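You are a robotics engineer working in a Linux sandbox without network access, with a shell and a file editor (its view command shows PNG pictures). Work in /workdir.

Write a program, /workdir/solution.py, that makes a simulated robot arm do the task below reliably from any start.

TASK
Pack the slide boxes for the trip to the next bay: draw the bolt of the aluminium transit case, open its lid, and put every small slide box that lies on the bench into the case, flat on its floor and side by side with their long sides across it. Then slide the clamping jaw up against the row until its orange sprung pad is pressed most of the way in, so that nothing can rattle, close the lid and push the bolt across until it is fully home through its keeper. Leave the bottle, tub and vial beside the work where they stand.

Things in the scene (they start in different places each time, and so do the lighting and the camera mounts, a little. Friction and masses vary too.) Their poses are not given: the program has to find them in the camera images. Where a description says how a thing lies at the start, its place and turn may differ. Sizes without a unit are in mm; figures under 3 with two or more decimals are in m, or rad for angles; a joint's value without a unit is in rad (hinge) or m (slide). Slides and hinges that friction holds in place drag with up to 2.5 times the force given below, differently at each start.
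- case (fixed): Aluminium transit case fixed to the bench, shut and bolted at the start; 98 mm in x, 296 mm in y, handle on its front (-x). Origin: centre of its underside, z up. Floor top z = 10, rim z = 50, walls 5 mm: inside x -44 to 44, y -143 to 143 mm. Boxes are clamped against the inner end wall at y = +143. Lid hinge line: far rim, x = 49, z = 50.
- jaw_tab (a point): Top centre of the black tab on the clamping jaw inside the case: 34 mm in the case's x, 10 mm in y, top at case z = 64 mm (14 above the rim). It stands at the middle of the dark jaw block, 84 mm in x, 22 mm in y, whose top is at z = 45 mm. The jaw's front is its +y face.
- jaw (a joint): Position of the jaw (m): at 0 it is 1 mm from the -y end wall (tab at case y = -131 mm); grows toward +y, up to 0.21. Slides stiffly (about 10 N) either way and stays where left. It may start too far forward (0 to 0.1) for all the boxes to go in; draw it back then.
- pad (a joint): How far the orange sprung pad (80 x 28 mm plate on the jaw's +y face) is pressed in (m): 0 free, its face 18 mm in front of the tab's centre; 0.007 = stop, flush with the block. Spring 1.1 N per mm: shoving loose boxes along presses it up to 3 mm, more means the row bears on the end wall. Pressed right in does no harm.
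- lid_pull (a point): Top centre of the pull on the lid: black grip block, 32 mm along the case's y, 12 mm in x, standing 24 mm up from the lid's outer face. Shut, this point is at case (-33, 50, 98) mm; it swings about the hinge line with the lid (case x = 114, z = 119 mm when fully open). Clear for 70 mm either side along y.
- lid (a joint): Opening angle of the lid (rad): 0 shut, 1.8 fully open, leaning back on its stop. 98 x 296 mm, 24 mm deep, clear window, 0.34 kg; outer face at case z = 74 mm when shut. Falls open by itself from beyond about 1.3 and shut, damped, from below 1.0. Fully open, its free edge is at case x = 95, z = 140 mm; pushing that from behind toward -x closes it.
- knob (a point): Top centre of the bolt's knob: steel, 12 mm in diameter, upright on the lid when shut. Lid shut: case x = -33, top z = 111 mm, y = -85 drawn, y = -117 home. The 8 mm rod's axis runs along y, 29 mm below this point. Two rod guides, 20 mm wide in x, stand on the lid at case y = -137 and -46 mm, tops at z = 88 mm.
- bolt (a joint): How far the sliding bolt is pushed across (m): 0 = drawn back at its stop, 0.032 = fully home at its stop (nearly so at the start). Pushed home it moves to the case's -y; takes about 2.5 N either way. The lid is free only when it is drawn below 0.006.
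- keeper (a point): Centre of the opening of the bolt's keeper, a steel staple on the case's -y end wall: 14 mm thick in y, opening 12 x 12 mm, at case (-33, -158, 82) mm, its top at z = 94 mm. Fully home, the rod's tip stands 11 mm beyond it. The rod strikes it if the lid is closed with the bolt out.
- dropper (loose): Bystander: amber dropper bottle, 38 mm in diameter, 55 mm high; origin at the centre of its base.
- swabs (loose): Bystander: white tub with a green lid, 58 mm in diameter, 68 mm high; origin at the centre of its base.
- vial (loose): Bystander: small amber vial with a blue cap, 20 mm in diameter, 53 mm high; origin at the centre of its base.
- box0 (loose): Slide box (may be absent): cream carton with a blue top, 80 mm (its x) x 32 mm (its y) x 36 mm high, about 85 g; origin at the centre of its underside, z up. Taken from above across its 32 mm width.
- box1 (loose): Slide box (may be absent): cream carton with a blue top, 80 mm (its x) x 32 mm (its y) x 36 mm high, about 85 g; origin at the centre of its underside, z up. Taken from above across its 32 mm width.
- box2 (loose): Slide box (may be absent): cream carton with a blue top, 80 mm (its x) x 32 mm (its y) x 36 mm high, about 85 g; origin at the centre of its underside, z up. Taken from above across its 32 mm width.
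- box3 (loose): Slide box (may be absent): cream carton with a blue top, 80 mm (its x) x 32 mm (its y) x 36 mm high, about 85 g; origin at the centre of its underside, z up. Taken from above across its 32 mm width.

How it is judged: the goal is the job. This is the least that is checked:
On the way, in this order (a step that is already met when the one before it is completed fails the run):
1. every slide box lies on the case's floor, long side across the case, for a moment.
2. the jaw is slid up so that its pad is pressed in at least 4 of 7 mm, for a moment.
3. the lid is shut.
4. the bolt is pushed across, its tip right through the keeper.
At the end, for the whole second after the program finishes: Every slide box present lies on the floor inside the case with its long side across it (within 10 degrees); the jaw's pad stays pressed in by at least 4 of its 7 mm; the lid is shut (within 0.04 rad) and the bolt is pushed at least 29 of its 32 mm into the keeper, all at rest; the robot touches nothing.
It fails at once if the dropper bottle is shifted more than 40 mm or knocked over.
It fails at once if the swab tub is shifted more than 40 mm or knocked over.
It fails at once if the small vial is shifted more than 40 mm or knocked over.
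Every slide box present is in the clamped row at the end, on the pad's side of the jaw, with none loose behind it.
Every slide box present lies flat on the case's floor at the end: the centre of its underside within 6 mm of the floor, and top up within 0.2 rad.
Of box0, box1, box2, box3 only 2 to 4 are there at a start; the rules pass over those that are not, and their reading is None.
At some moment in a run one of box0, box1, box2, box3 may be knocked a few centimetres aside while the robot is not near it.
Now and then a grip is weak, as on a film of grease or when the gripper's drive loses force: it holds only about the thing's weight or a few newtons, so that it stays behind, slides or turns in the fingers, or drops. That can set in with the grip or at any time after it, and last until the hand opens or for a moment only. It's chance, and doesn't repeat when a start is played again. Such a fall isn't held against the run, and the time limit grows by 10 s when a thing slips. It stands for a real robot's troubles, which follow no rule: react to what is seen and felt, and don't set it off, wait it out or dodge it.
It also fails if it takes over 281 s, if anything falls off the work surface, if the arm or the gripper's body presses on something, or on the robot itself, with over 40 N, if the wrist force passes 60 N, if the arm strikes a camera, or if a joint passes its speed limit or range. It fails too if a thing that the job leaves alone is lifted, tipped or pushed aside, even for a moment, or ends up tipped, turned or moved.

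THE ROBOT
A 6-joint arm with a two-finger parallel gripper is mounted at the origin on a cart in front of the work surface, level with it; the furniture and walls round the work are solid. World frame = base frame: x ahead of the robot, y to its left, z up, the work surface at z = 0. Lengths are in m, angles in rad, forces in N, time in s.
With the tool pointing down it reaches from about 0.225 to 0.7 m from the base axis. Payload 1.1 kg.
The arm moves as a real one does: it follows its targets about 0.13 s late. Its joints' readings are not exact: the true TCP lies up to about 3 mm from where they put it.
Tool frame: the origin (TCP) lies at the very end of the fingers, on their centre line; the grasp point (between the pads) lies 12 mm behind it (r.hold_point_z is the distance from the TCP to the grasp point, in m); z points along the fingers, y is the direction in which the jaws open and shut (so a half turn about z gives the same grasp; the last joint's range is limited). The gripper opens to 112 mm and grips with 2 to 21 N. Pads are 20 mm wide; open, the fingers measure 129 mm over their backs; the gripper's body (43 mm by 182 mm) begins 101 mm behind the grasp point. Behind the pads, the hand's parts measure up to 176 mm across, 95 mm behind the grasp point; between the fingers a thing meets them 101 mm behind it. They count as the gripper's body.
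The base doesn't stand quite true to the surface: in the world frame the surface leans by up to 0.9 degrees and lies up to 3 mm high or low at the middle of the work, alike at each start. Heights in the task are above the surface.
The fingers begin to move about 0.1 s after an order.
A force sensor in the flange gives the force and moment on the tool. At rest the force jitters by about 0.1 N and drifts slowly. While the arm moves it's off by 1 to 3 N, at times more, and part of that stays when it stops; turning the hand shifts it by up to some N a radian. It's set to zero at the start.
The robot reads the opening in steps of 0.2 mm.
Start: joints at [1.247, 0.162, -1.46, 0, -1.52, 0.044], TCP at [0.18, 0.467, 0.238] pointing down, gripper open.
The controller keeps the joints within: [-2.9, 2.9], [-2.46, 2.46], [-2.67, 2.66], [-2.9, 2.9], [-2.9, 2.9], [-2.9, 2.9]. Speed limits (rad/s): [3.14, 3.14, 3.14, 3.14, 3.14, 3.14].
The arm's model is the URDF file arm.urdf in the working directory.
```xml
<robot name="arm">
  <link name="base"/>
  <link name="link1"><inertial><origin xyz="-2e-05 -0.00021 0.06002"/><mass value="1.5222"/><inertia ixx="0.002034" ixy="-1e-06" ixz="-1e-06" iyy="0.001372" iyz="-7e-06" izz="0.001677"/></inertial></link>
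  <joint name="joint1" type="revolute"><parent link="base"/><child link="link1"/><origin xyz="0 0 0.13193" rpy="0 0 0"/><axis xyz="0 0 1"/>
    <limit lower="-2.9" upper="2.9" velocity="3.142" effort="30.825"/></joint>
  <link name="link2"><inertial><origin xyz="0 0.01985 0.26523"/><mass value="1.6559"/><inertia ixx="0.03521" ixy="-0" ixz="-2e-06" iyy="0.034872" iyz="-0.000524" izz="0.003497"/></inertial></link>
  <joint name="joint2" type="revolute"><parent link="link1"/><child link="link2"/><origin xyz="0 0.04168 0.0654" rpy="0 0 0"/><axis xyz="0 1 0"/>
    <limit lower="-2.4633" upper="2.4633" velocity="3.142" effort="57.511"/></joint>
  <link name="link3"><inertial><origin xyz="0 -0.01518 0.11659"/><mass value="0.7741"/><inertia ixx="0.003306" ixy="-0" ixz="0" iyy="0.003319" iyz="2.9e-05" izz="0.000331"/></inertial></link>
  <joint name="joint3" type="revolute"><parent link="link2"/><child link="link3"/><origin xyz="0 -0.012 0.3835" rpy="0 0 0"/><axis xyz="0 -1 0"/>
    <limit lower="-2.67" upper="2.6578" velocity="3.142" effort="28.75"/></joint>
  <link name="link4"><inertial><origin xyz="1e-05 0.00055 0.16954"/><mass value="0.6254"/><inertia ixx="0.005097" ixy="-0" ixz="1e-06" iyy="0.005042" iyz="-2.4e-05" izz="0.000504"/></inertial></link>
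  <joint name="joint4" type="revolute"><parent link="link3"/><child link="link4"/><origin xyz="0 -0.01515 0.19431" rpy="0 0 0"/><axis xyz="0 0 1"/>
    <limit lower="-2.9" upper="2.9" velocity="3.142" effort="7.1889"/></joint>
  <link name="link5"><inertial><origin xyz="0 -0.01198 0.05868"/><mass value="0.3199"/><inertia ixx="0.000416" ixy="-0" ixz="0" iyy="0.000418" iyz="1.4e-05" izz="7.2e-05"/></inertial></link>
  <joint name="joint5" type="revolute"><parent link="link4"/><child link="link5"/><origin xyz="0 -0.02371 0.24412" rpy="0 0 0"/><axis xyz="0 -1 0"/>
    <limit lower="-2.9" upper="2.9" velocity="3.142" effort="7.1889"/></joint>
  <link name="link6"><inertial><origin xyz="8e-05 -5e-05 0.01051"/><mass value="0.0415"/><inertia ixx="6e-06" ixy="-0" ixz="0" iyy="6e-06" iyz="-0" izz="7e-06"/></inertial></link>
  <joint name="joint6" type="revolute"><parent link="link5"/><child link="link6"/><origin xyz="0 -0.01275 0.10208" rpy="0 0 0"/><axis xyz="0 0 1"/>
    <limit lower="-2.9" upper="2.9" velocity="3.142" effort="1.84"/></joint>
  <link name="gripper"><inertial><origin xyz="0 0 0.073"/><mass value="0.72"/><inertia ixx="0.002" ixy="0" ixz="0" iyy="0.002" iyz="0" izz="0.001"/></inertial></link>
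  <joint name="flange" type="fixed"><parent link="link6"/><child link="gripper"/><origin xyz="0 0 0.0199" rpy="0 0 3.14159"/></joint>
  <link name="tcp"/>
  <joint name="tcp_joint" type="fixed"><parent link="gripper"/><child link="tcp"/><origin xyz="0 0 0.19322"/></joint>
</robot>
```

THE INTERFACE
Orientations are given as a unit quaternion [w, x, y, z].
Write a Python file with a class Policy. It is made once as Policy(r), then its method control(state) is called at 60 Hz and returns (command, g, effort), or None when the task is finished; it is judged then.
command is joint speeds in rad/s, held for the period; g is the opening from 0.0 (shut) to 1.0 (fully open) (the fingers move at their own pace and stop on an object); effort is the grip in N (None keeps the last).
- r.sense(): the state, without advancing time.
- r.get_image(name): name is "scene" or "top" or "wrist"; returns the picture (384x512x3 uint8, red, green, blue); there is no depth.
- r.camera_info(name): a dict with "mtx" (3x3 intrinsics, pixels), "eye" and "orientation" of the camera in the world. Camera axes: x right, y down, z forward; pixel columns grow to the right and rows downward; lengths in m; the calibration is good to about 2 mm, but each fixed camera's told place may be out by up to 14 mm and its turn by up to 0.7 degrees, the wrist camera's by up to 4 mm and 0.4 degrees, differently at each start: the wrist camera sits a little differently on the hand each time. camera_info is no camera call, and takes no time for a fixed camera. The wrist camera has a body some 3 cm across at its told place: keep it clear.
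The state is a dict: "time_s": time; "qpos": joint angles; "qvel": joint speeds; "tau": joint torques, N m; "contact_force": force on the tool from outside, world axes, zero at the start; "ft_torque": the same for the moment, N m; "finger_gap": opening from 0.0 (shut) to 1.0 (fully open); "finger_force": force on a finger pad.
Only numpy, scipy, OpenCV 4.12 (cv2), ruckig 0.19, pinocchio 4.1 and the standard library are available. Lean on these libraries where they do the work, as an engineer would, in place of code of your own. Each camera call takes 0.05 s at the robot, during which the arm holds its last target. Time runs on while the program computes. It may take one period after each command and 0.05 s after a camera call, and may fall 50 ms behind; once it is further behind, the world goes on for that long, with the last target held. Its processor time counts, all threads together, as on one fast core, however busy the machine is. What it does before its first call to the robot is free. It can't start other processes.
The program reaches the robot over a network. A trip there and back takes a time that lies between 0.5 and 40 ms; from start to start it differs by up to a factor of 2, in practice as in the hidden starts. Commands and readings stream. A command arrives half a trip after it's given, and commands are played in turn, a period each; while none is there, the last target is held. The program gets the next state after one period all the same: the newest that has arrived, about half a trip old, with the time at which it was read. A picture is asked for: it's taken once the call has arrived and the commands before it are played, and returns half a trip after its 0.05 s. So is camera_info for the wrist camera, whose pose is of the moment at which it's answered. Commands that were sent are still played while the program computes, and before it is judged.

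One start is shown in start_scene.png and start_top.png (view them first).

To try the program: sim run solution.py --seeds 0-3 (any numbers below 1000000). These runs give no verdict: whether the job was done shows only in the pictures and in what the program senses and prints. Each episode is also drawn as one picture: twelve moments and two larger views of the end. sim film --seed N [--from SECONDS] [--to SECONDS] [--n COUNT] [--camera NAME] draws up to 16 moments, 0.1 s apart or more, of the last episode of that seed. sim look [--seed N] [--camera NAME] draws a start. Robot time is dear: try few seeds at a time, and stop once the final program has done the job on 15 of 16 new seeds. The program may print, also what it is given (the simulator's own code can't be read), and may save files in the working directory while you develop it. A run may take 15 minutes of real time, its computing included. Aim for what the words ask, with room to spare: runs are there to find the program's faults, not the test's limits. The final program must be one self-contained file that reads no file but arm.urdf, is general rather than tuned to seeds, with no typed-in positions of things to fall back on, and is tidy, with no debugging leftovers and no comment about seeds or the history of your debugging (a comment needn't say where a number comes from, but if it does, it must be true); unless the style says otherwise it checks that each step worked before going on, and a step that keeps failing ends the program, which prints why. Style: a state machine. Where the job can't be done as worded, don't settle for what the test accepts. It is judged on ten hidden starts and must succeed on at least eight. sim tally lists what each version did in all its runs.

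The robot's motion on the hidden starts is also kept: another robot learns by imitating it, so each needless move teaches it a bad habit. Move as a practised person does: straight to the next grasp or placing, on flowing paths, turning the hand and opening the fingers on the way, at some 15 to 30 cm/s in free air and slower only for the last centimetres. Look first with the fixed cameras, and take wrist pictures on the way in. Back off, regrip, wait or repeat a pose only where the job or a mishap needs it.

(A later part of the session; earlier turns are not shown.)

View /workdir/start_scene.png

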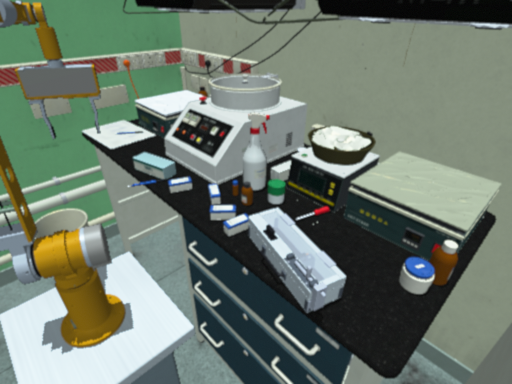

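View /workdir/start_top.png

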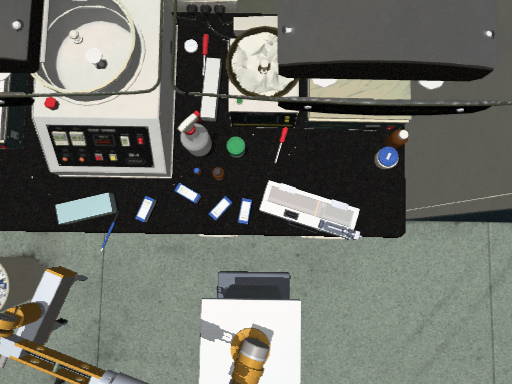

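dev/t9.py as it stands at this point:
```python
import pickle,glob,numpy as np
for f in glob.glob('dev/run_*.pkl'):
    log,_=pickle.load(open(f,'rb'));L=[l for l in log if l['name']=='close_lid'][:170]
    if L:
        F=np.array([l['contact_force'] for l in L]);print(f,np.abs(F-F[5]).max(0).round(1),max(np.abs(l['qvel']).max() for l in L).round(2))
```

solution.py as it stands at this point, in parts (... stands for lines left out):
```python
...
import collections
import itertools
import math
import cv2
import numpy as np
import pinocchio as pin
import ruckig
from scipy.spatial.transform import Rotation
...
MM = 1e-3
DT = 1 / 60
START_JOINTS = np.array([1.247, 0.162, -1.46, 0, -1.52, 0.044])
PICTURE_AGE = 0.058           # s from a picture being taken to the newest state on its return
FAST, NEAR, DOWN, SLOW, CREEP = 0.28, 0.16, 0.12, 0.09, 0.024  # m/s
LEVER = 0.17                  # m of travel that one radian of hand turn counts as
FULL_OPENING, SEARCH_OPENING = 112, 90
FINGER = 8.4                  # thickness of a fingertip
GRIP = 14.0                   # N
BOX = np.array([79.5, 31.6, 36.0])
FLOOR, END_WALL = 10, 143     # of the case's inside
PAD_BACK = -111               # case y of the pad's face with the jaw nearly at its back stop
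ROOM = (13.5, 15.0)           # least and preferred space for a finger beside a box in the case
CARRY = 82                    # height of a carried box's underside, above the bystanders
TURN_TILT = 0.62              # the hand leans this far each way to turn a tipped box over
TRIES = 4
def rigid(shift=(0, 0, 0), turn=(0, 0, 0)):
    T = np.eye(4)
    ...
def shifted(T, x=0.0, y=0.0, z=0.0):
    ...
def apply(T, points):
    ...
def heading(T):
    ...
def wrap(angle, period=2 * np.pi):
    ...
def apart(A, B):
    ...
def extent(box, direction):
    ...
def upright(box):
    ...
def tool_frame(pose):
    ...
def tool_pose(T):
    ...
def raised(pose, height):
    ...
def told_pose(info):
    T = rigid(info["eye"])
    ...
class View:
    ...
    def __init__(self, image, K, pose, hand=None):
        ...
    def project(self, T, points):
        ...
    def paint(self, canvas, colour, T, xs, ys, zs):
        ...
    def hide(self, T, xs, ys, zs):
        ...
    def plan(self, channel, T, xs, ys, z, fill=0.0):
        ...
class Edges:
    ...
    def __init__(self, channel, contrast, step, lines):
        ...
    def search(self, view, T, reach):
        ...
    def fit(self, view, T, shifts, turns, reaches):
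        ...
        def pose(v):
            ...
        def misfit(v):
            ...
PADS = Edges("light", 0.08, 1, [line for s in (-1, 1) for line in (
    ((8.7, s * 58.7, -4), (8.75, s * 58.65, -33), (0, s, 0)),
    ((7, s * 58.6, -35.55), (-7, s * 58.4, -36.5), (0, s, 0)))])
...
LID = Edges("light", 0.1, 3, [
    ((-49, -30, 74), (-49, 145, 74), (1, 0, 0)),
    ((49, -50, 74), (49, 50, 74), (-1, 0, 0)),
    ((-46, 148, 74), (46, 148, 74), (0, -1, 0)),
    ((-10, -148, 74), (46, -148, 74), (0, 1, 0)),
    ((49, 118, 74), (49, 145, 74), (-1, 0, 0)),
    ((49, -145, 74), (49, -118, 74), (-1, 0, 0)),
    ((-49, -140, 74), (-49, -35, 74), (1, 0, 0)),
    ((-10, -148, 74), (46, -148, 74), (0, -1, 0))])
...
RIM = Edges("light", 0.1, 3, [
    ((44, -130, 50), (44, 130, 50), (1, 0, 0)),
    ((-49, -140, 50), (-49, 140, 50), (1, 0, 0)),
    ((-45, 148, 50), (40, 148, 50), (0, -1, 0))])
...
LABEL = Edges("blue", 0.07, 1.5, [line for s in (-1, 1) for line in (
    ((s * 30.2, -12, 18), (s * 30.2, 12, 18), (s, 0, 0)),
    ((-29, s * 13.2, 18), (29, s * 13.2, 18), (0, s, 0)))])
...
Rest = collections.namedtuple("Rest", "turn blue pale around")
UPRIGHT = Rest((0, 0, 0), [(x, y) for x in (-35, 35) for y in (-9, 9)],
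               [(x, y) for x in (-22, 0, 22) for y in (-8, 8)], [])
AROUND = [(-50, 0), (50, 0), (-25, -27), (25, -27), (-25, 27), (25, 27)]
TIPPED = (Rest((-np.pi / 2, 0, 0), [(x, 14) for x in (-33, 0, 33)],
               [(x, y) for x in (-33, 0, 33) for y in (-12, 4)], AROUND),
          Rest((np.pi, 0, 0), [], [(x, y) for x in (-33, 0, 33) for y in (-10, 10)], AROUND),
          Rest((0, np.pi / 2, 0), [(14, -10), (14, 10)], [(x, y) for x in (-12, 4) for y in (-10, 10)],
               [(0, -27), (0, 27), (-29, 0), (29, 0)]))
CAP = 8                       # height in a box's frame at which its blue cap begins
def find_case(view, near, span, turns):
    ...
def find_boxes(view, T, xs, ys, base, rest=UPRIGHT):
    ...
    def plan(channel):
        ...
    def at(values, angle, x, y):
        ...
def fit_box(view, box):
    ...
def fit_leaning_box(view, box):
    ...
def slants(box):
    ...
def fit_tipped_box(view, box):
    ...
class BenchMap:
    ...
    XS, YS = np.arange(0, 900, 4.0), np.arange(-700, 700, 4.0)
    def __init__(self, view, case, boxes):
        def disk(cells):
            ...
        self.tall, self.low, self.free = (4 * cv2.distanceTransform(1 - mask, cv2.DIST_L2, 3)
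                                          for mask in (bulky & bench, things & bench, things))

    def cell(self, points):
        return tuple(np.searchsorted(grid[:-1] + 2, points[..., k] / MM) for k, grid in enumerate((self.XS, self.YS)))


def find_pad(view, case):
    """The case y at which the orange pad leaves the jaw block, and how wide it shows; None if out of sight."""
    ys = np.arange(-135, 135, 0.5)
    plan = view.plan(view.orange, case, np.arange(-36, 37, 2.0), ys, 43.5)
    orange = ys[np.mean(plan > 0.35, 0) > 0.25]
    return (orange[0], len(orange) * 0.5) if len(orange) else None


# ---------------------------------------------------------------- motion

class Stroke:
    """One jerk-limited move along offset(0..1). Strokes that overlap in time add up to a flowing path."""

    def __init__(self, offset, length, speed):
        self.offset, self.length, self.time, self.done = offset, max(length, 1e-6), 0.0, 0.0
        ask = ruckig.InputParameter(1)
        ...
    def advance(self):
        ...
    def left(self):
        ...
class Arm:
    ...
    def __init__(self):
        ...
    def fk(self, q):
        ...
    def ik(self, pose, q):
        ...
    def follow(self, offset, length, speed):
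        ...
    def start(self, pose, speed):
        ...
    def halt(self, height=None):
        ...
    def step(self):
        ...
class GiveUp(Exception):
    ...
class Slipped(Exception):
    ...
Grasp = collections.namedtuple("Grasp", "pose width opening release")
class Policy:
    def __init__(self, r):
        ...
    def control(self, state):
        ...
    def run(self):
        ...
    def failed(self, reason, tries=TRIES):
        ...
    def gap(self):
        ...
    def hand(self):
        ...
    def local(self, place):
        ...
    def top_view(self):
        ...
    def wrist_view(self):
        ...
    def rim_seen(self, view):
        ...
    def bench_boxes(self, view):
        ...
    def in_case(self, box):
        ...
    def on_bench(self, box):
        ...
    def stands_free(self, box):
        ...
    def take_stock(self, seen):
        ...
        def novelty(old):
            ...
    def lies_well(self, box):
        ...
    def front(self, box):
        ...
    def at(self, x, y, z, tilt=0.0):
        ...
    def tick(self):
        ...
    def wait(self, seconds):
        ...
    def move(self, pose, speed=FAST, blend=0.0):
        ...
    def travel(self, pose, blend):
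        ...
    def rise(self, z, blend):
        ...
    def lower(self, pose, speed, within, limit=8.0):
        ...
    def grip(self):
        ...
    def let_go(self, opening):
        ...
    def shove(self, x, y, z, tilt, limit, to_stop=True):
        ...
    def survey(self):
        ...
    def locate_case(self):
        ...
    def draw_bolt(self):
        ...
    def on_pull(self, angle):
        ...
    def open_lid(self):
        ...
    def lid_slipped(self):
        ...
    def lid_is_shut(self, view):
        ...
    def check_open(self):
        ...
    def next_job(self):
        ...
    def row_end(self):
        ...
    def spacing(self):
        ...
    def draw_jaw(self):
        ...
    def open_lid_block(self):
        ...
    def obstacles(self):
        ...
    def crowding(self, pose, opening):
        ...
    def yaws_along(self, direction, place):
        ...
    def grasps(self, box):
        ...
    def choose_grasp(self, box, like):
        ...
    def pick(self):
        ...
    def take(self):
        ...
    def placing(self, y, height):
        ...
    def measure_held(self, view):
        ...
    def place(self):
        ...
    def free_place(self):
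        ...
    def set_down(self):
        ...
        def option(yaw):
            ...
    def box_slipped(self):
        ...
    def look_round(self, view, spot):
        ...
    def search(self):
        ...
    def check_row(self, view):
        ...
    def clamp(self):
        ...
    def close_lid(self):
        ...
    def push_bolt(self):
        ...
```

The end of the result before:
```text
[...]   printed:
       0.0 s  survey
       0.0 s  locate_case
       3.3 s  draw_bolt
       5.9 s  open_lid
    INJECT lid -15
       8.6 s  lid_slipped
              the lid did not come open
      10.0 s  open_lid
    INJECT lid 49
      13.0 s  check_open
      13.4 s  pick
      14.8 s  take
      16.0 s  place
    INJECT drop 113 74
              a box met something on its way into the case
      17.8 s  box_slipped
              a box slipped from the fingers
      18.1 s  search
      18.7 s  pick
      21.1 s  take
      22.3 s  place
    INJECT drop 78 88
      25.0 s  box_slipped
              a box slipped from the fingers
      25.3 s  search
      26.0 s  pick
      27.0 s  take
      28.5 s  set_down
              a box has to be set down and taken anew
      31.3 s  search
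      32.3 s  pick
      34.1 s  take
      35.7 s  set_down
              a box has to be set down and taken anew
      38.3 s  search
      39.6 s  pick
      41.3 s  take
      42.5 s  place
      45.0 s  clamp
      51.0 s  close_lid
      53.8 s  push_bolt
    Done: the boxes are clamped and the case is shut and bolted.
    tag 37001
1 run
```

```bash
cd /workdir && python3 dev/t9.py | grep 37001; ls -t pics | head -3; python3 - <<'EOF'
import pickle,numpy as np
log,_=pickle.load(open('dev/run_37001.pkl','rb'))
for l in log:
    if 11.9<l['time_s']<13.6 and round(l['time_s']*60)%5==0:
        p=(np.linalg.inv(l['case'])@l['hand'])[:3,3]*1e3
        print(round(l['time_s'],2),l['name'],p.round(0),round(l['finger_gap']*112,1),np.round(l['contact_force'],1))
EOF
```

```text
dev/run_37001.pkl [6.6 3.4 6.3] 1.79
film_34_1.png
film_33_1.png
film_32_205.png
11.99 open_lid [ 17.  51. 128.] 32.1 [-12.9   3.    6.7]
12.01 open_lid [ 19.  51. 129.] 32.1 [-12.2   2.7   6.5]
12.18 open_lid [ 43.  51. 134.] 32.1 [-10.4   2.7   5.9]
12.24 open_lid [ 52.  51. 135.] 32.1 [-9.2  2.4  6.2]
12.26 open_lid [ 54.  51. 134.] 32.1 [-9.   2.8  5.8]
12.32 open_lid [ 63.  51. 134.] 32.1 [-7.6  1.4  5.2]
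12.49 open_lid [ 83.  50. 125.] 37.6 [-5.3  0.8  0.6]
12.51 open_lid [ 84.  49. 124.] 37.9 [-5.4  0.9  1. ]
12.68 open_lid [ 87.  49. 123.] 38.1 [-5.3  1.1  0.7]
12.74 open_lid [ 88.  49. 124.] 41.8 [-5.7  0.4  0.5]
12.76 open_lid [ 88.  49. 124.] 43.5 [-5.8  0.9  0.4]
12.82 open_lid [ 88.  49. 125.] 46.9 [-5.7  0.7  0.2]
12.99 check_open [ 87.  49. 140.] 48.1 [-4.6 -0.2 -0.5]
13.01 check_open [ 87.  49. 143.] 48.1 [-5.4 -0.3 -0. ]
13.18 check_open [ 84.  50. 172.] 48.1 [-4.6  1.   1. ]
13.24 check_open [ 78.  50. 177.] 48.1 [-3.7  0.6  0.5]
13.26 check_open [ 76.  50. 178.] 48.1 [-3.9  1.   0.1]
13.32 check_open [ 65.  49. 179.] 48.1 [-3.9  1.  -0.2]
13.58 pick [ 16.  44. 180.] 48.1 [-5.7  0.3 -0. ]
```

View /workdir/pics/film_34_1.png

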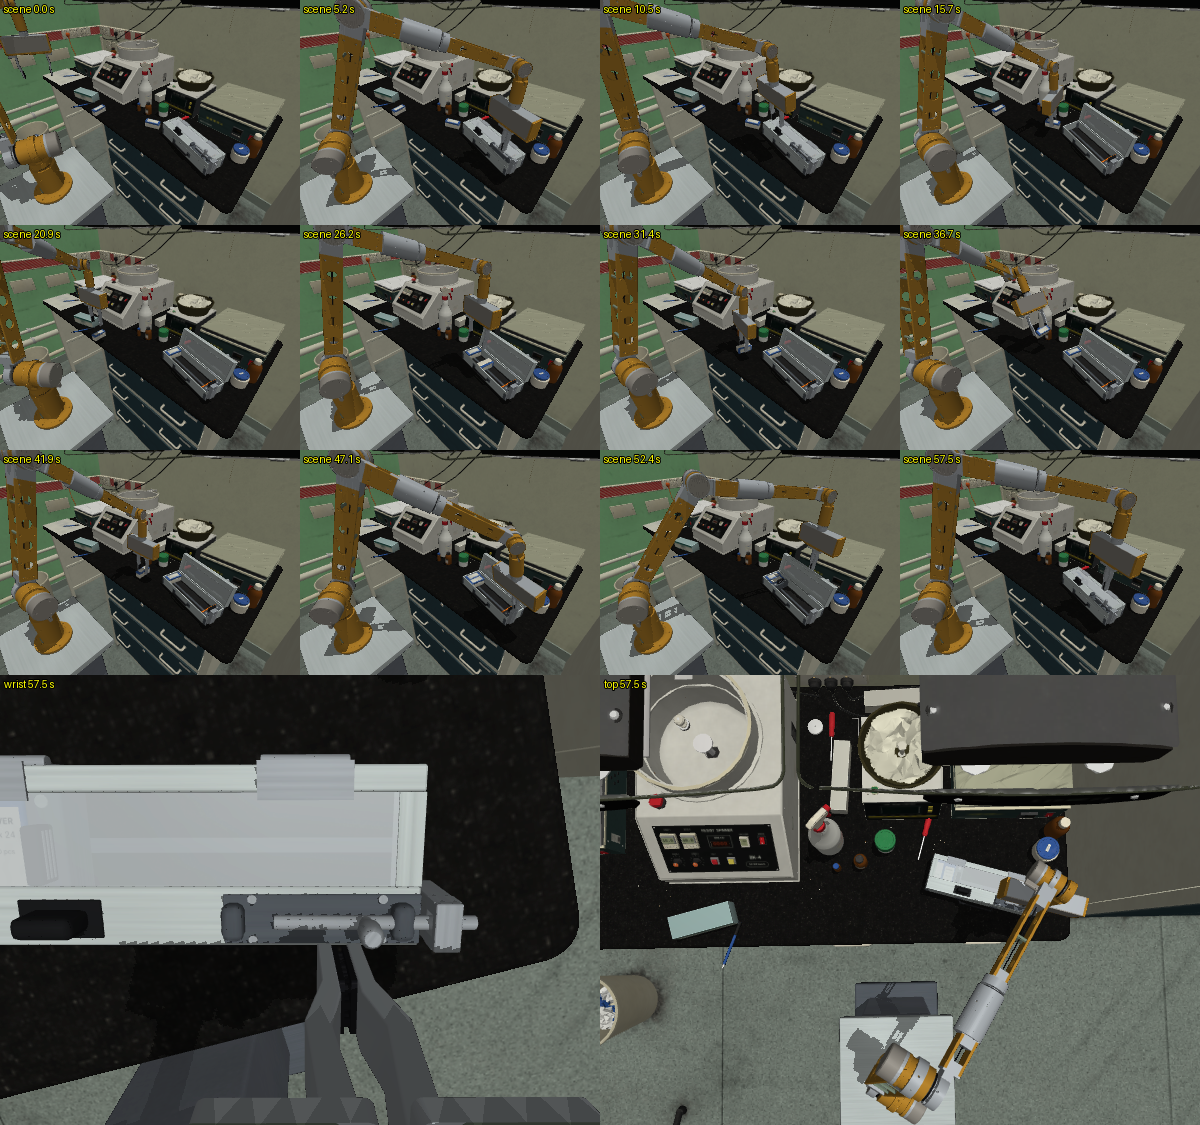

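```bash
cd /workdir && cat > dev/fin.sh <<'EOF'
sim run solution.py --seeds $1 > dev/fin_$1.txt 2>&1
python3 - dev/fin_$1.txt <<'E'
import sys,re
o=''
for l in open(sys.argv[1]):
    m=re.match(r'\s+([\d.]+) s  (\w+)$',l)
    o+= f' {m[2]}@{m[1]}' if m else '\n'+l.rstrip()[:220]
print(o)
E
EOF
sh dev/fin.sh 300-303
```

```text

seed 300: ran (35.01 s)
  peaks (forces smoothed over 0.04 s; joint_speed as a share of its limit): {'wrist_N': 27.25, 'joint_speed': 0.55}
  printed: survey@0.0 locate_case@0.0 draw_bolt@3.1 open_lid@6.0 check_open@9.3 pick@9.7 take@11.2 place@12.4 pick@15.0 take@16.6 place@17.8 clamp@20.6
              the fingers did not get behind the jaw's tab clamp@22.5 close_lid@28.4 push_bolt@31.2
    Done: the boxes are clamped and the case is shut and bolted.
seed 301: ran (45.76 s)
  peaks (forces smoothed over 0.04 s; joint_speed as a share of its limit): {'wrist_N': 28.41, 'joint_speed': 0.53}
  printed: survey@0.0 locate_case@0.0 draw_bolt@3.3 open_lid@5.8 check_open@9.2 pick@9.6 take@11.2 place@12.5 pick@15.0 take@16.7 place@17.9 pick@20.9 take@22.9 place@24.1 pick@27.4 take@29.8 place@31.1 clamp@34.8 close_lid@39.4 push_bolt@42.1
    Done: the boxes are clamped and the case is shut and bolted.
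seed 302: ran (31.74 s)
  peaks (forces smoothed over 0.04 s; joint_speed as a share of its limit): {'wrist_N': 27.33, 'joint_speed': 0.68}
  printed: survey@0.0 locate_case@0.0 draw_bolt@3.1 open_lid@5.7 check_open@9.0 pick@9.5 take@11.1 place@12.4 pick@14.9 take@16.4 place@17.7 clamp@20.5 close_lid@25.3 push_bolt@28.2
    Done: the boxes are clamped and the case is shut and bolted.
seed 303: ran (48.04 s)
  peaks (forces smoothed over 0.04 s; joint_speed as a share of its limit): {'wrist_N': 28.07, 'joint_speed': 0.66}
  printed: survey@0.0 locate_case@0.0 draw_bolt@3.2 open_lid@6.0 check_open@9.3 draw_jaw@9.8 pick@12.6 take@14.3 place@15.6 pick@18.0 take@19.4 place@20.6 pick@23.3 take@25.3 place@26.5 pick@29.8 take@32.3 place@33.5 clamp@37.2 close_lid@41.5 push_bolt@44.2
    Done: the boxes are clamped and the case is shut and bolted.
seed 300 drawn, picture: /workdir/pics/film_38_300.png
seed 301 drawn, picture: /workdir/pics/film_38_301.png
seed 302 drawn, picture: /workdir/pics/film_38_302.png
seed 303 drawn, picture: /workdir/pics/film_38_303.png
4 run
```

```bash
cd /workdir && sim film --seed 300 --from 20.8 --to 24.5 --n 12 --camera wrist
```

View /workdir/pics/film_38_300.png

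```text
picture: /workdir/pics/part_2_300.png
```

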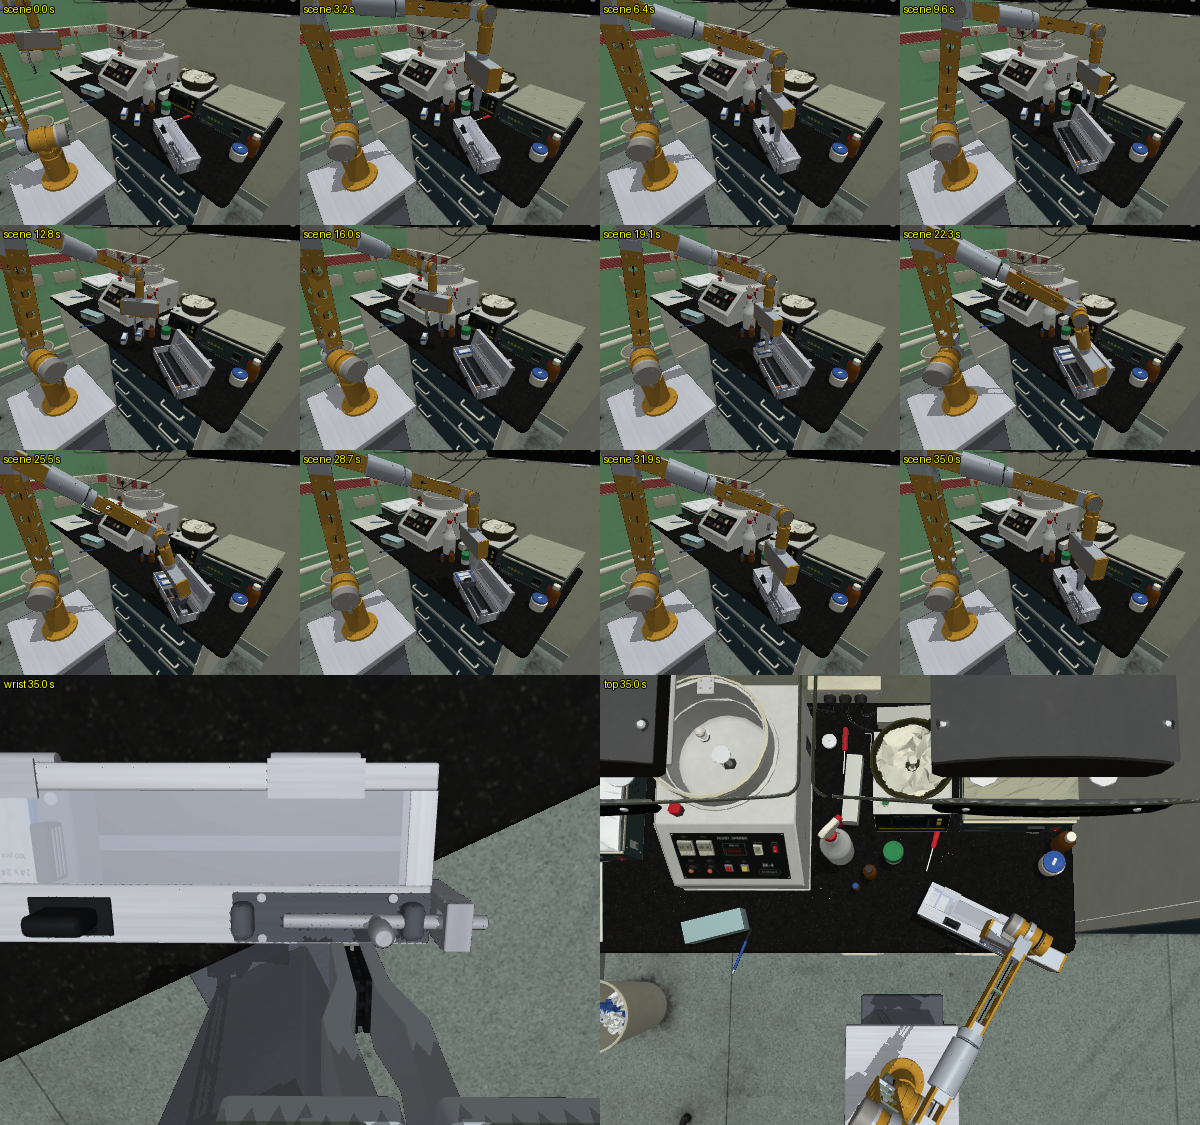

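View /workdir/pics/part_2_300.png

```bash
cd /workdir && python3 - <<'EOF'
import pickle,glob,numpy as np,os
for f in sorted(glob.glob('dev/run_*.pkl'),key=os.path.getmtime)[-9:]:
    log,pics=pickle.load(open(f,'rb'))
    L=[l for l in log if l['name']=='clamp']
    if not L: continue
    print(f)
    for l in L[40:135:6]:
        p=(np.linalg.inv(l['case'])@l['hand'])[:3,3]*1e3
        t=(np.linalg.inv(l['case'])@np.r_[l['target'][:3],1])[:3]*1e3
        print('  ',round(l['time_s'],2),p.round(0),t.round(0),np.round(l['contact_force'],1))
    if f.endswith('37001.pkl'): break
EOF
```

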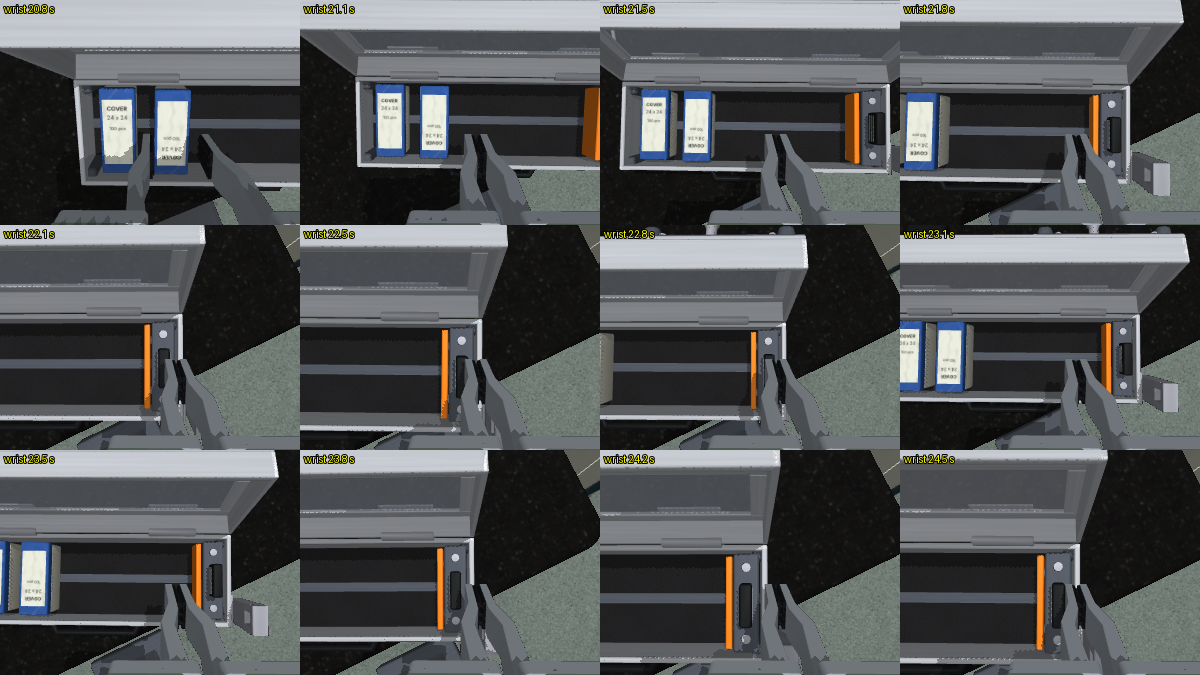

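```text
dev/run_34365.pkl
   28.91 [-14. -16. 121.] [-10. -46. 112.] [ 1.6  4.4 -1. ]
   29.01 [-11. -35. 117.] [ -7. -72. 104.] [1.6 4.  0.3]
   29.11 [-10. -59. 107.] [ -4. -99.  96.] [ 0.9  3.2 -0.8]
   29.21 [ -8. -85.  98.] [  -1. -120.   89.] [0.8 4.1 0.3]
   29.31 [  -6. -111.   91.] [   0. -130.   84.] [-0.3  2.2 -0.6]
   29.41 [  -4. -125.   85.] [   2. -132.   76.] [0.6 3.2 0.1]
   29.51 [  -1. -131.   79.] [   4. -132.   68.] [0.8 3.4 0.1]
   29.61 [   2. -132.   72.] [   5. -132.   59.] [ 0.7  3.2 -0.4]
   29.71 [   6. -133.   65.] [   6. -132.   57.] [ 1.1  2.8 -0.3]
   29.81 [   6. -133.   60.] [   6. -131.   57.] [ 1.3  3.6 -0.1]
   29.91 [   7. -132.   58.] [   6. -125.   57.] [0.7 3.1 0.3]
   30.01 [   6. -127.   56.] [   6. -116.   57.] [ 0.3  2.3 -0.5]
   30.11 [   6. -122.   56.] [   6. -107.   57.] [-1.7 -2.8 -2.2]
   30.21 [   6. -120.   56.] [  6. -98.  57.] [-5.8 -8.5 -3.9]
   30.31 [   6. -113.   56.] [  6. -89.  57.] [-5.  -9.7 -3.9]
   30.41 [   6. -105.   56.] [  6. -80.  57.] [-5.1 -9.7 -4.1]
dev/run_37392.pkl
   34.56 [-11. -55. 118.] [ -6. -75. 100.] [2.  0.2 0.7]
   34.66 [ -9. -67. 106.] [ -2. -88.  89.] [ 2.2 -0.8  1.3]
   34.76 [ -6. -81.  93.] [  1. -92.  81.] [ 2.2 -0.7 -0. ]
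   34.86 [ -3. -90.  84.] [  3. -92.  72.] [ 1.8 -0.6  0.1]
   34.96 [  1. -92.  76.] [  5. -92.  63.] [ 1.6 -0.4  0.9]
   35.06 [  5. -93.  69.] [  6. -92.  57.] [ 1.4 -1.   0.3]
   35.16 [  6. -94.  62.] [  6. -92.  57.] [ 1.  -0.7  0. ]
   35.26 [  6. -93.  59.] [  6. -90.  57.] [ 1.5 -1.   0.6]
   35.36 [  7. -92.  58.] [  6. -82.  57.] [ 1.7 -2.   0.3]
   35.46 [  6. -85.  56.] [  6. -73.  57.] [ 1.6 -1.8 -0.1]
   35.56 [  6. -84.  56.] [  6. -64.  57.] [ -4.9 -12.7  -2. ]
   35.66 [  6. -78.  56.] [  6. -55.  57.] [ -2.6 -13.8  -3.4]
   35.76 [  6. -70.  56.] [  6. -46.  57.] [ -2.3 -13.8  -4. ]
   35.86 [  6. -61.  57.] [  6. -37.  57.] [ -2.5 -13.8  -4.2]
   35.96 [  6. -52.  57.] [  6. -28.  57.] [ -2.3 -14.5  -3.3]
   36.06 [  6. -43.  57.] [  6. -19.  57.] [ -2.3 -14.   -2.9]
dev/run_36501.pkl
   38.38 [-19. -31. 133.] [-18. -46. 128.] [1.3 1.1 0.2]
   38.54 [-18. -46. 128.] [-15. -52. 125.] [-0.8  0.5  0.2]
   38.64 [-16. -50. 126.] [-14. -58. 121.] [ 0.4  0.2 -0.1]
   38.74 [-14. -53. 123.] [-10. -72. 111.] [1.5 0.5 0.2]
   38.84 [-10. -65. 117.] [ -5. -90.  98.] [1.3 1.3 0.4]
   38.94 [ -6. -81. 106.] [  -1. -103.   88.] [0.9 0.9 0.2]
   39.04 [ -4. -98.  94.] [   1. -108.   81.] [ 0.3 -2.   0.7]
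   39.14 [  -1. -105.   85.] [   3. -108.   72.] [ 0.2 -0.5 -0.4]
   39.24 [   3. -108.   78.] [   5. -108.   63.] [ 1.1 -0.   0. ]
   39.34 [   5. -108.   69.] [   6. -108.   57.] [ 1.2 -0.1  0.2]
   39.44 [   5. -108.   61.] [   6. -108.   57.] [ 0.7 -0.4 -0.1]
   39.54 [   6. -108.   58.] [   6. -104.   57.] [ 0.8 -0.2  0.3]
   39.64 [   6. -105.   57.] [  6. -95.  57.] [ 0.2 -0.9  0. ]
   39.74 [   6. -100.   56.] [  6. -86.  57.] [ 0.2 -2.7 -0.7]
   39.84 [  6. -97.  56.] [  6. -77.  57.] [ -3.7 -12.   -2.6]
   39.94 [  6. -90.  56.] [  6. -68.  57.] [ -3.  -12.1  -3.3]
dev/run_34018.pkl
   42.67 [-11. -60. 119.] [ -6. -84. 102.] [ 3.5 -1.1  2.4]
   42.77 [-10. -74. 107.] [ -2. -99.  91.] [ 2.2 -0.5  1. ]
   42.87 [ -7. -91.  95.] [   0. -106.   83.] [ 2.5 -0.   0.6]
   42.97 [  -4. -103.   86.] [   2. -107.   75.] [ 2.  -1.9  1.3]
   43.07 [  -0. -107.   78.] [   4. -107.   66.] [ 2.1 -1.4  1.7]
   43.17 [   3. -108.   71.] [   6. -107.   58.] [ 2.2 -0.9  1.7]
   43.27 [   6. -108.   64.] [   6. -107.   57.] [ 2.3 -1.2  1.1]
   43.37 [   7. -108.   60.] [   6. -106.   57.] [ 2.3 -0.7  0.4]
   43.47 [   7. -107.   59.] [   6. -100.   57.] [ 1.8 -0.9  1.9]
   43.57 [   6. -102.   56.] [  6. -91.  57.] [ 2.1 -1.   0.7]
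   43.67 [  6. -98.  56.] [  6. -82.  57.] [-1.2 -7.4 -1. ]
   43.77 [  6. -97.  56.] [  6. -73.  57.] [ -1.7 -14.3  -4.5]
   43.87 [  6. -90.  56.] [  6. -64.  57.] [ -1.5 -15.2  -4.6]
   43.97 [  6. -82.  56.] [  6. -55.  57.] [ -0.7 -15.3  -4.5]
   44.07 [  6. -74.  57.] [  6. -46.  57.] [ -1.1 -15.6  -5. ]
   44.17 [  6. -65.  57.] [  6. -37.  57.] [ -0.9 -15.2  -3.8]
dev/run_34752.pkl
   27.64 [-13. -14. 120.] [ -8. -44. 107.] [1.5 1.8 1.1]
   27.74 [-10. -33. 113.] [ -4. -68.  96.] [0.2 1.1 1.1]
   27.84 [ -6. -55. 102.] [ -1. -84.  88.] [0.7 0.2 0.2]
   27.94 [ -4. -77.  92.] [  1. -90.  81.] [ 0.2 -1.  -0.3]
   28.04 [ -1. -87.  85.] [  3. -90.  72.] [0.1 0.3 0.3]
   28.14 [  2. -90.  77.] [  5. -90.  63.] [-0.3 -0.2  1.4]
   28.24 [  4. -90.  68.] [  6. -90.  57.] [ 0.5 -0.1  0.5]
   28.34 [  5. -90.  61.] [  6. -90.  57.] [0.  0.3 0.2]
   28.44 [  6. -90.  58.] [  6. -86.  57.] [0.7 0.6 0.2]
   28.54 [  6. -88.  57.] [  6. -77.  57.] [ 0.5 -0.8  0.3]
   28.64 [  6. -83.  56.] [  6. -68.  57.] [-1.7 -5.7 -2. ]
   28.74 [  6. -81.  56.] [  6. -59.  57.] [ -4.1 -13.   -2.1]
   28.84 [  6. -74.  56.] [  6. -50.  57.] [ -4.6 -13.6  -2.8]
   28.94 [  6. -65.  56.] [  6. -41.  57.] [ -4.1 -13.6  -2.1]
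   29.04 [  6. -57.  56.] [  6. -32.  57.] [ -3.8 -13.8  -1.8]
   29.14 [  6. -48.  56.] [  6. -23.  57.] [ -3.4 -14.4  -1.9]
dev/run_34779.pkl
   28.94 [-13. -21. 118.] [ -8. -54. 106.] [-1.7  0.8 -0.3]
   29.04 [-10. -42. 110.] [ -4. -79.  96.] [-1.6  0.9  0.5]
   29.14 [ -7. -66. 100.] [ -1. -98.  89.] [-1.3 -0.2  0.2]
   29.24 [ -4. -90.  91.] [   0. -106.   83.] [-2.2 -2.5 -0.3]
   29.34 [  -2. -102.   85.] [   2. -107.   75.] [-2.4 -0.8  0.1]
   29.44 [   0. -106.   78.] [   4. -107.   66.] [-2.1 -0.6  0.5]
   29.54 [   4. -107.   72.] [   6. -107.   58.] [-1.7 -0.1  0.5]
   29.64 [   6. -108.   64.] [   6. -107.   57.] [-1.7 -0.5  0.1]
   29.74 [   6. -108.   59.] [   6. -106.   57.] [-1.6 -0.6  0.2]
   29.84 [   7. -107.   58.] [  6. -98.  57.] [-1.8 -0.9  0.6]
   29.94 [   6. -101.   56.] [  6. -89.  57.] [-1.5 -1.  -0. ]
   30.04 [  6. -99.  56.] [  6. -80.  57.] [ -7.4 -11.5  -2.6]
   30.14 [  6. -94.  56.] [  6. -71.  57.] [ -8.4 -13.3  -2.8]
   30.24 [  6. -87.  56.] [  6. -62.  57.] [ -7.9 -13.4  -2.5]
   30.34 [  6. -78.  56.] [  6. -53.  57.] [ -7.8 -13.7  -2.2]
   30.44 [  6. -70.  56.] [  6. -44.  57.] [ -7.1 -13.3  -2.9]
dev/run_37001.pkl
   45.78 [-15.   2. 124.] [-14. -10. 122.] [-6.   1.  -0.5]
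   45.88 [-14.  -5. 124.] [-12. -31. 116.] [-7.   1.1 -0.3]
   45.98 [-14. -19. 118.] [ -9. -57. 109.] [-5.9  0.6 -0.5]
   46.08 [-11. -43. 111.] [ -6. -84. 101.] [-6.   2.  -0.4]
   46.18 [ -9. -69. 104.] [  -3. -111.   94.] [-6.   1.1 -0.9]
   46.28 [ -6. -95.  97.] [  -1. -131.   88.] [-5.6  1.2 -0.9]
   46.38 [  -5. -122.   90.] [   0. -140.   83.] [-7.3  0.6 -1.1]
   46.48 [  -3. -134.   85.] [   2. -141.   75.] [-6.8  1.2  0.6]
   46.58 [  -0. -140.   78.] [   4. -141.   66.] [-7.1  0.8 -0.1]
   46.68 [   3. -141.   70.] [   6. -141.   58.] [-6.5  1.1 -0.3]
   46.78 [   5. -142.   63.] [   6. -141.   57.] [-6.1  0.2 -0.6]
   46.88 [   6. -142.   60.] [   6. -140.   57.] [-6.2  0.6 -0.4]
   46.98 [   7. -142.   59.] [   6. -133.   57.] [-6.7  0.4  0.7]
   47.08 [   7. -140.   57.] [   6. -124.   57.] [-9.1 -3.5  0.7]
   47.18 [   7. -139.   57.] [   6. -115.   57.] [ -8.8 -12.9  -4. ]
   47.28 [   7. -134.   57.] [   6. -106.   57.] [ -7.8 -12.9  -4.8]
```

```bash
cd /workdir && python3 - <<'EOF'
import pickle,glob,numpy as np,os
exec(open('solution.py').read())
for f in sorted(glob.glob('dev/run_*.pkl'),key=os.path.getmtime)[-10:]:
    log,pics=pickle.load(open(f,'rb'))
    o=[]
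    for p in pics:
        if p['name'] in('check_open','clamp','draw_jaw') and p['cam']=='wrist':
            v=View(p['im'],p['K'],p['pose']);ys=np.arange(-200,135,.5)
            vis=v.plan(np.ones_like(v.blue),p['case'],np.arange(-36,37,2.),ys,43.5).mean(0)>.5
            o.append((p['name'][:6],ys[vis][0].item(),tuple(map(float,find_pad(v,p['case']) or ()))))
    print(f[8:13],o)
EOF
```

```text
35341 [('check_', -124.5, (-22.5, 12.0)), ('draw_j', -166.5, (-71.5, 8.5)), ('clamp', -143.0, (-71.0, 11.5)), ('clamp', -123.0, ())]
36307 [('check_', -129.5, (-67.0, 16.0))]
37066 [('check_', -127.5, (-76.0, 16.5)), ('draw_j', -200.0, (-117.0, 9.0))]
34365 [('check_', -131.0, (-96.5, 18.0)), ('clamp', -121.5, (-98.0, 18.0)), ('clamp', -97.0, ())]
37392 [('check_', -132.0, (-59.0, 14.5)), ('clamp', -163.5, (-59.0, 9.0)), ('clamp', -128.5, ())]
36501 [('check_', -130.5, (-75.0, 16.5)), ('clamp', -166.0, (-76.0, 12.0)), ('clamp', -178.0, (-75.5, 11.0)), ('clamp', -129.5, ())]
34018 [('check_', -131.0, (-43.0, 2.0)), ('draw_j', -170.0, (-72.0, 8.5)), ('clamp', -166.5, (-73.5, 10.5)), ('clamp', -125.5, ())]
34752 [('check_', -130.5, (-57.0, 14.5)), ('clamp', -120.0, (-56.5, 13.0)), ('clamp', -98.0, ())]
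34779 [('check_', -129.5, (-74.0, 16.0)), ('clamp', -114.5, (-73.5, 15.5)), ('clamp', -95.5, ())]
37001 [('check_', -127.0, (-114.5, 19.0)), ('clamp', -108.0, (-108.5, 14.0)), ('clamp', -66.0, ())]
```

```bash
cd /workdir && cat > dev/edit11.py <<'EOF'
exec(open('dev/ed.py').read())
between("def find_pad(","# ---------------------------------------------------------------- motion",'''def find_pad(view, case):
    """The case y at which the orange pad leaves the jaw block, and how wide it shows; None unless fully in sight."""
    ys = np.arange(-135, 135, 0.5)
    plan = view.plan(view.orange, case, np.arange(-36, 37, 2.0), ys, 43.5, fill=math.nan)
    orange = np.flatnonzero(np.mean(plan > 0.35, 0) > 0.25)
    if not len(orange) or np.isnan(plan[:, max(orange[0] - 3, 0)]).mean() > 0.25:
        return None
    return ys[orange[0]], len(orange) * 0.5


''')
save()
EOF
python3 dev/edit11.py; python3 - <<'EOF'
import pickle,glob,numpy as np,os
exec(open('solution.py').read())
for f in sorted(glob.glob('dev/run_*.pkl'),key=os.path.getmtime)[-10:]:
    log,pics=pickle.load(open(f,'rb'))
    o=[]
    for p in pics:
        if p['name'] in('check_open','clamp','draw_jaw') and p['cam']=='wrist':
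            v=View(p['im'],p['K'],p['pose'])
            o.append((p['name'][:6],tuple(map(float,find_pad(v,p['case']) or ()))))
    print(f[8:13],o)
EOF
python3 - <<'EOF'
import cv2,numpy as np
ims=[cv2.imread(f'/workdir/pics/film_38_{s}.png') for s in (301,302,303)]
cv2.imwrite('/workdir/dev/E.png',np.vstack([np.hstack([i[450:675,300:600].repeat(2,0).repeat(2,1)[:450],i[675:]]) for i in ims]))
EOF
```

View /workdir/dev/E.png

```text
35341 [('check_', (-22.5, 12.0)), ('draw_j', (-71.5, 8.5)), ('clamp', (-71.0, 11.5)), ('clamp', ())]
36307 [('check_', (-67.0, 16.0))]
37066 [('check_', (-76.0, 16.5)), ('draw_j', (-117.0, 9.0))]
34365 [('check_', (-96.5, 18.0)), ('clamp', (-98.0, 18.0)), ('clamp', ())]
37392 [('check_', (-59.0, 14.5)), ('clamp', (-59.0, 9.0)), ('clamp', ())]
36501 [('check_', (-75.0, 16.5)), ('clamp', (-76.0, 12.0)), ('clamp', (-75.5, 11.0)), ('clamp', ())]
34018 [('check_', (-43.0, 2.0)), ('draw_j', (-72.0, 8.5)), ('clamp', (-73.5, 10.5)), ('clamp', ())]
34752 [('check_', (-57.0, 14.5)), ('clamp', (-56.5, 13.0)), ('clamp', ())]
34779 [('check_', (-74.0, 16.0)), ('clamp', (-73.5, 15.5)), ('clamp', ())]
37001 [('check_', (-114.5, 19.0)), ('clamp', ()), ('clamp', ())]
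```

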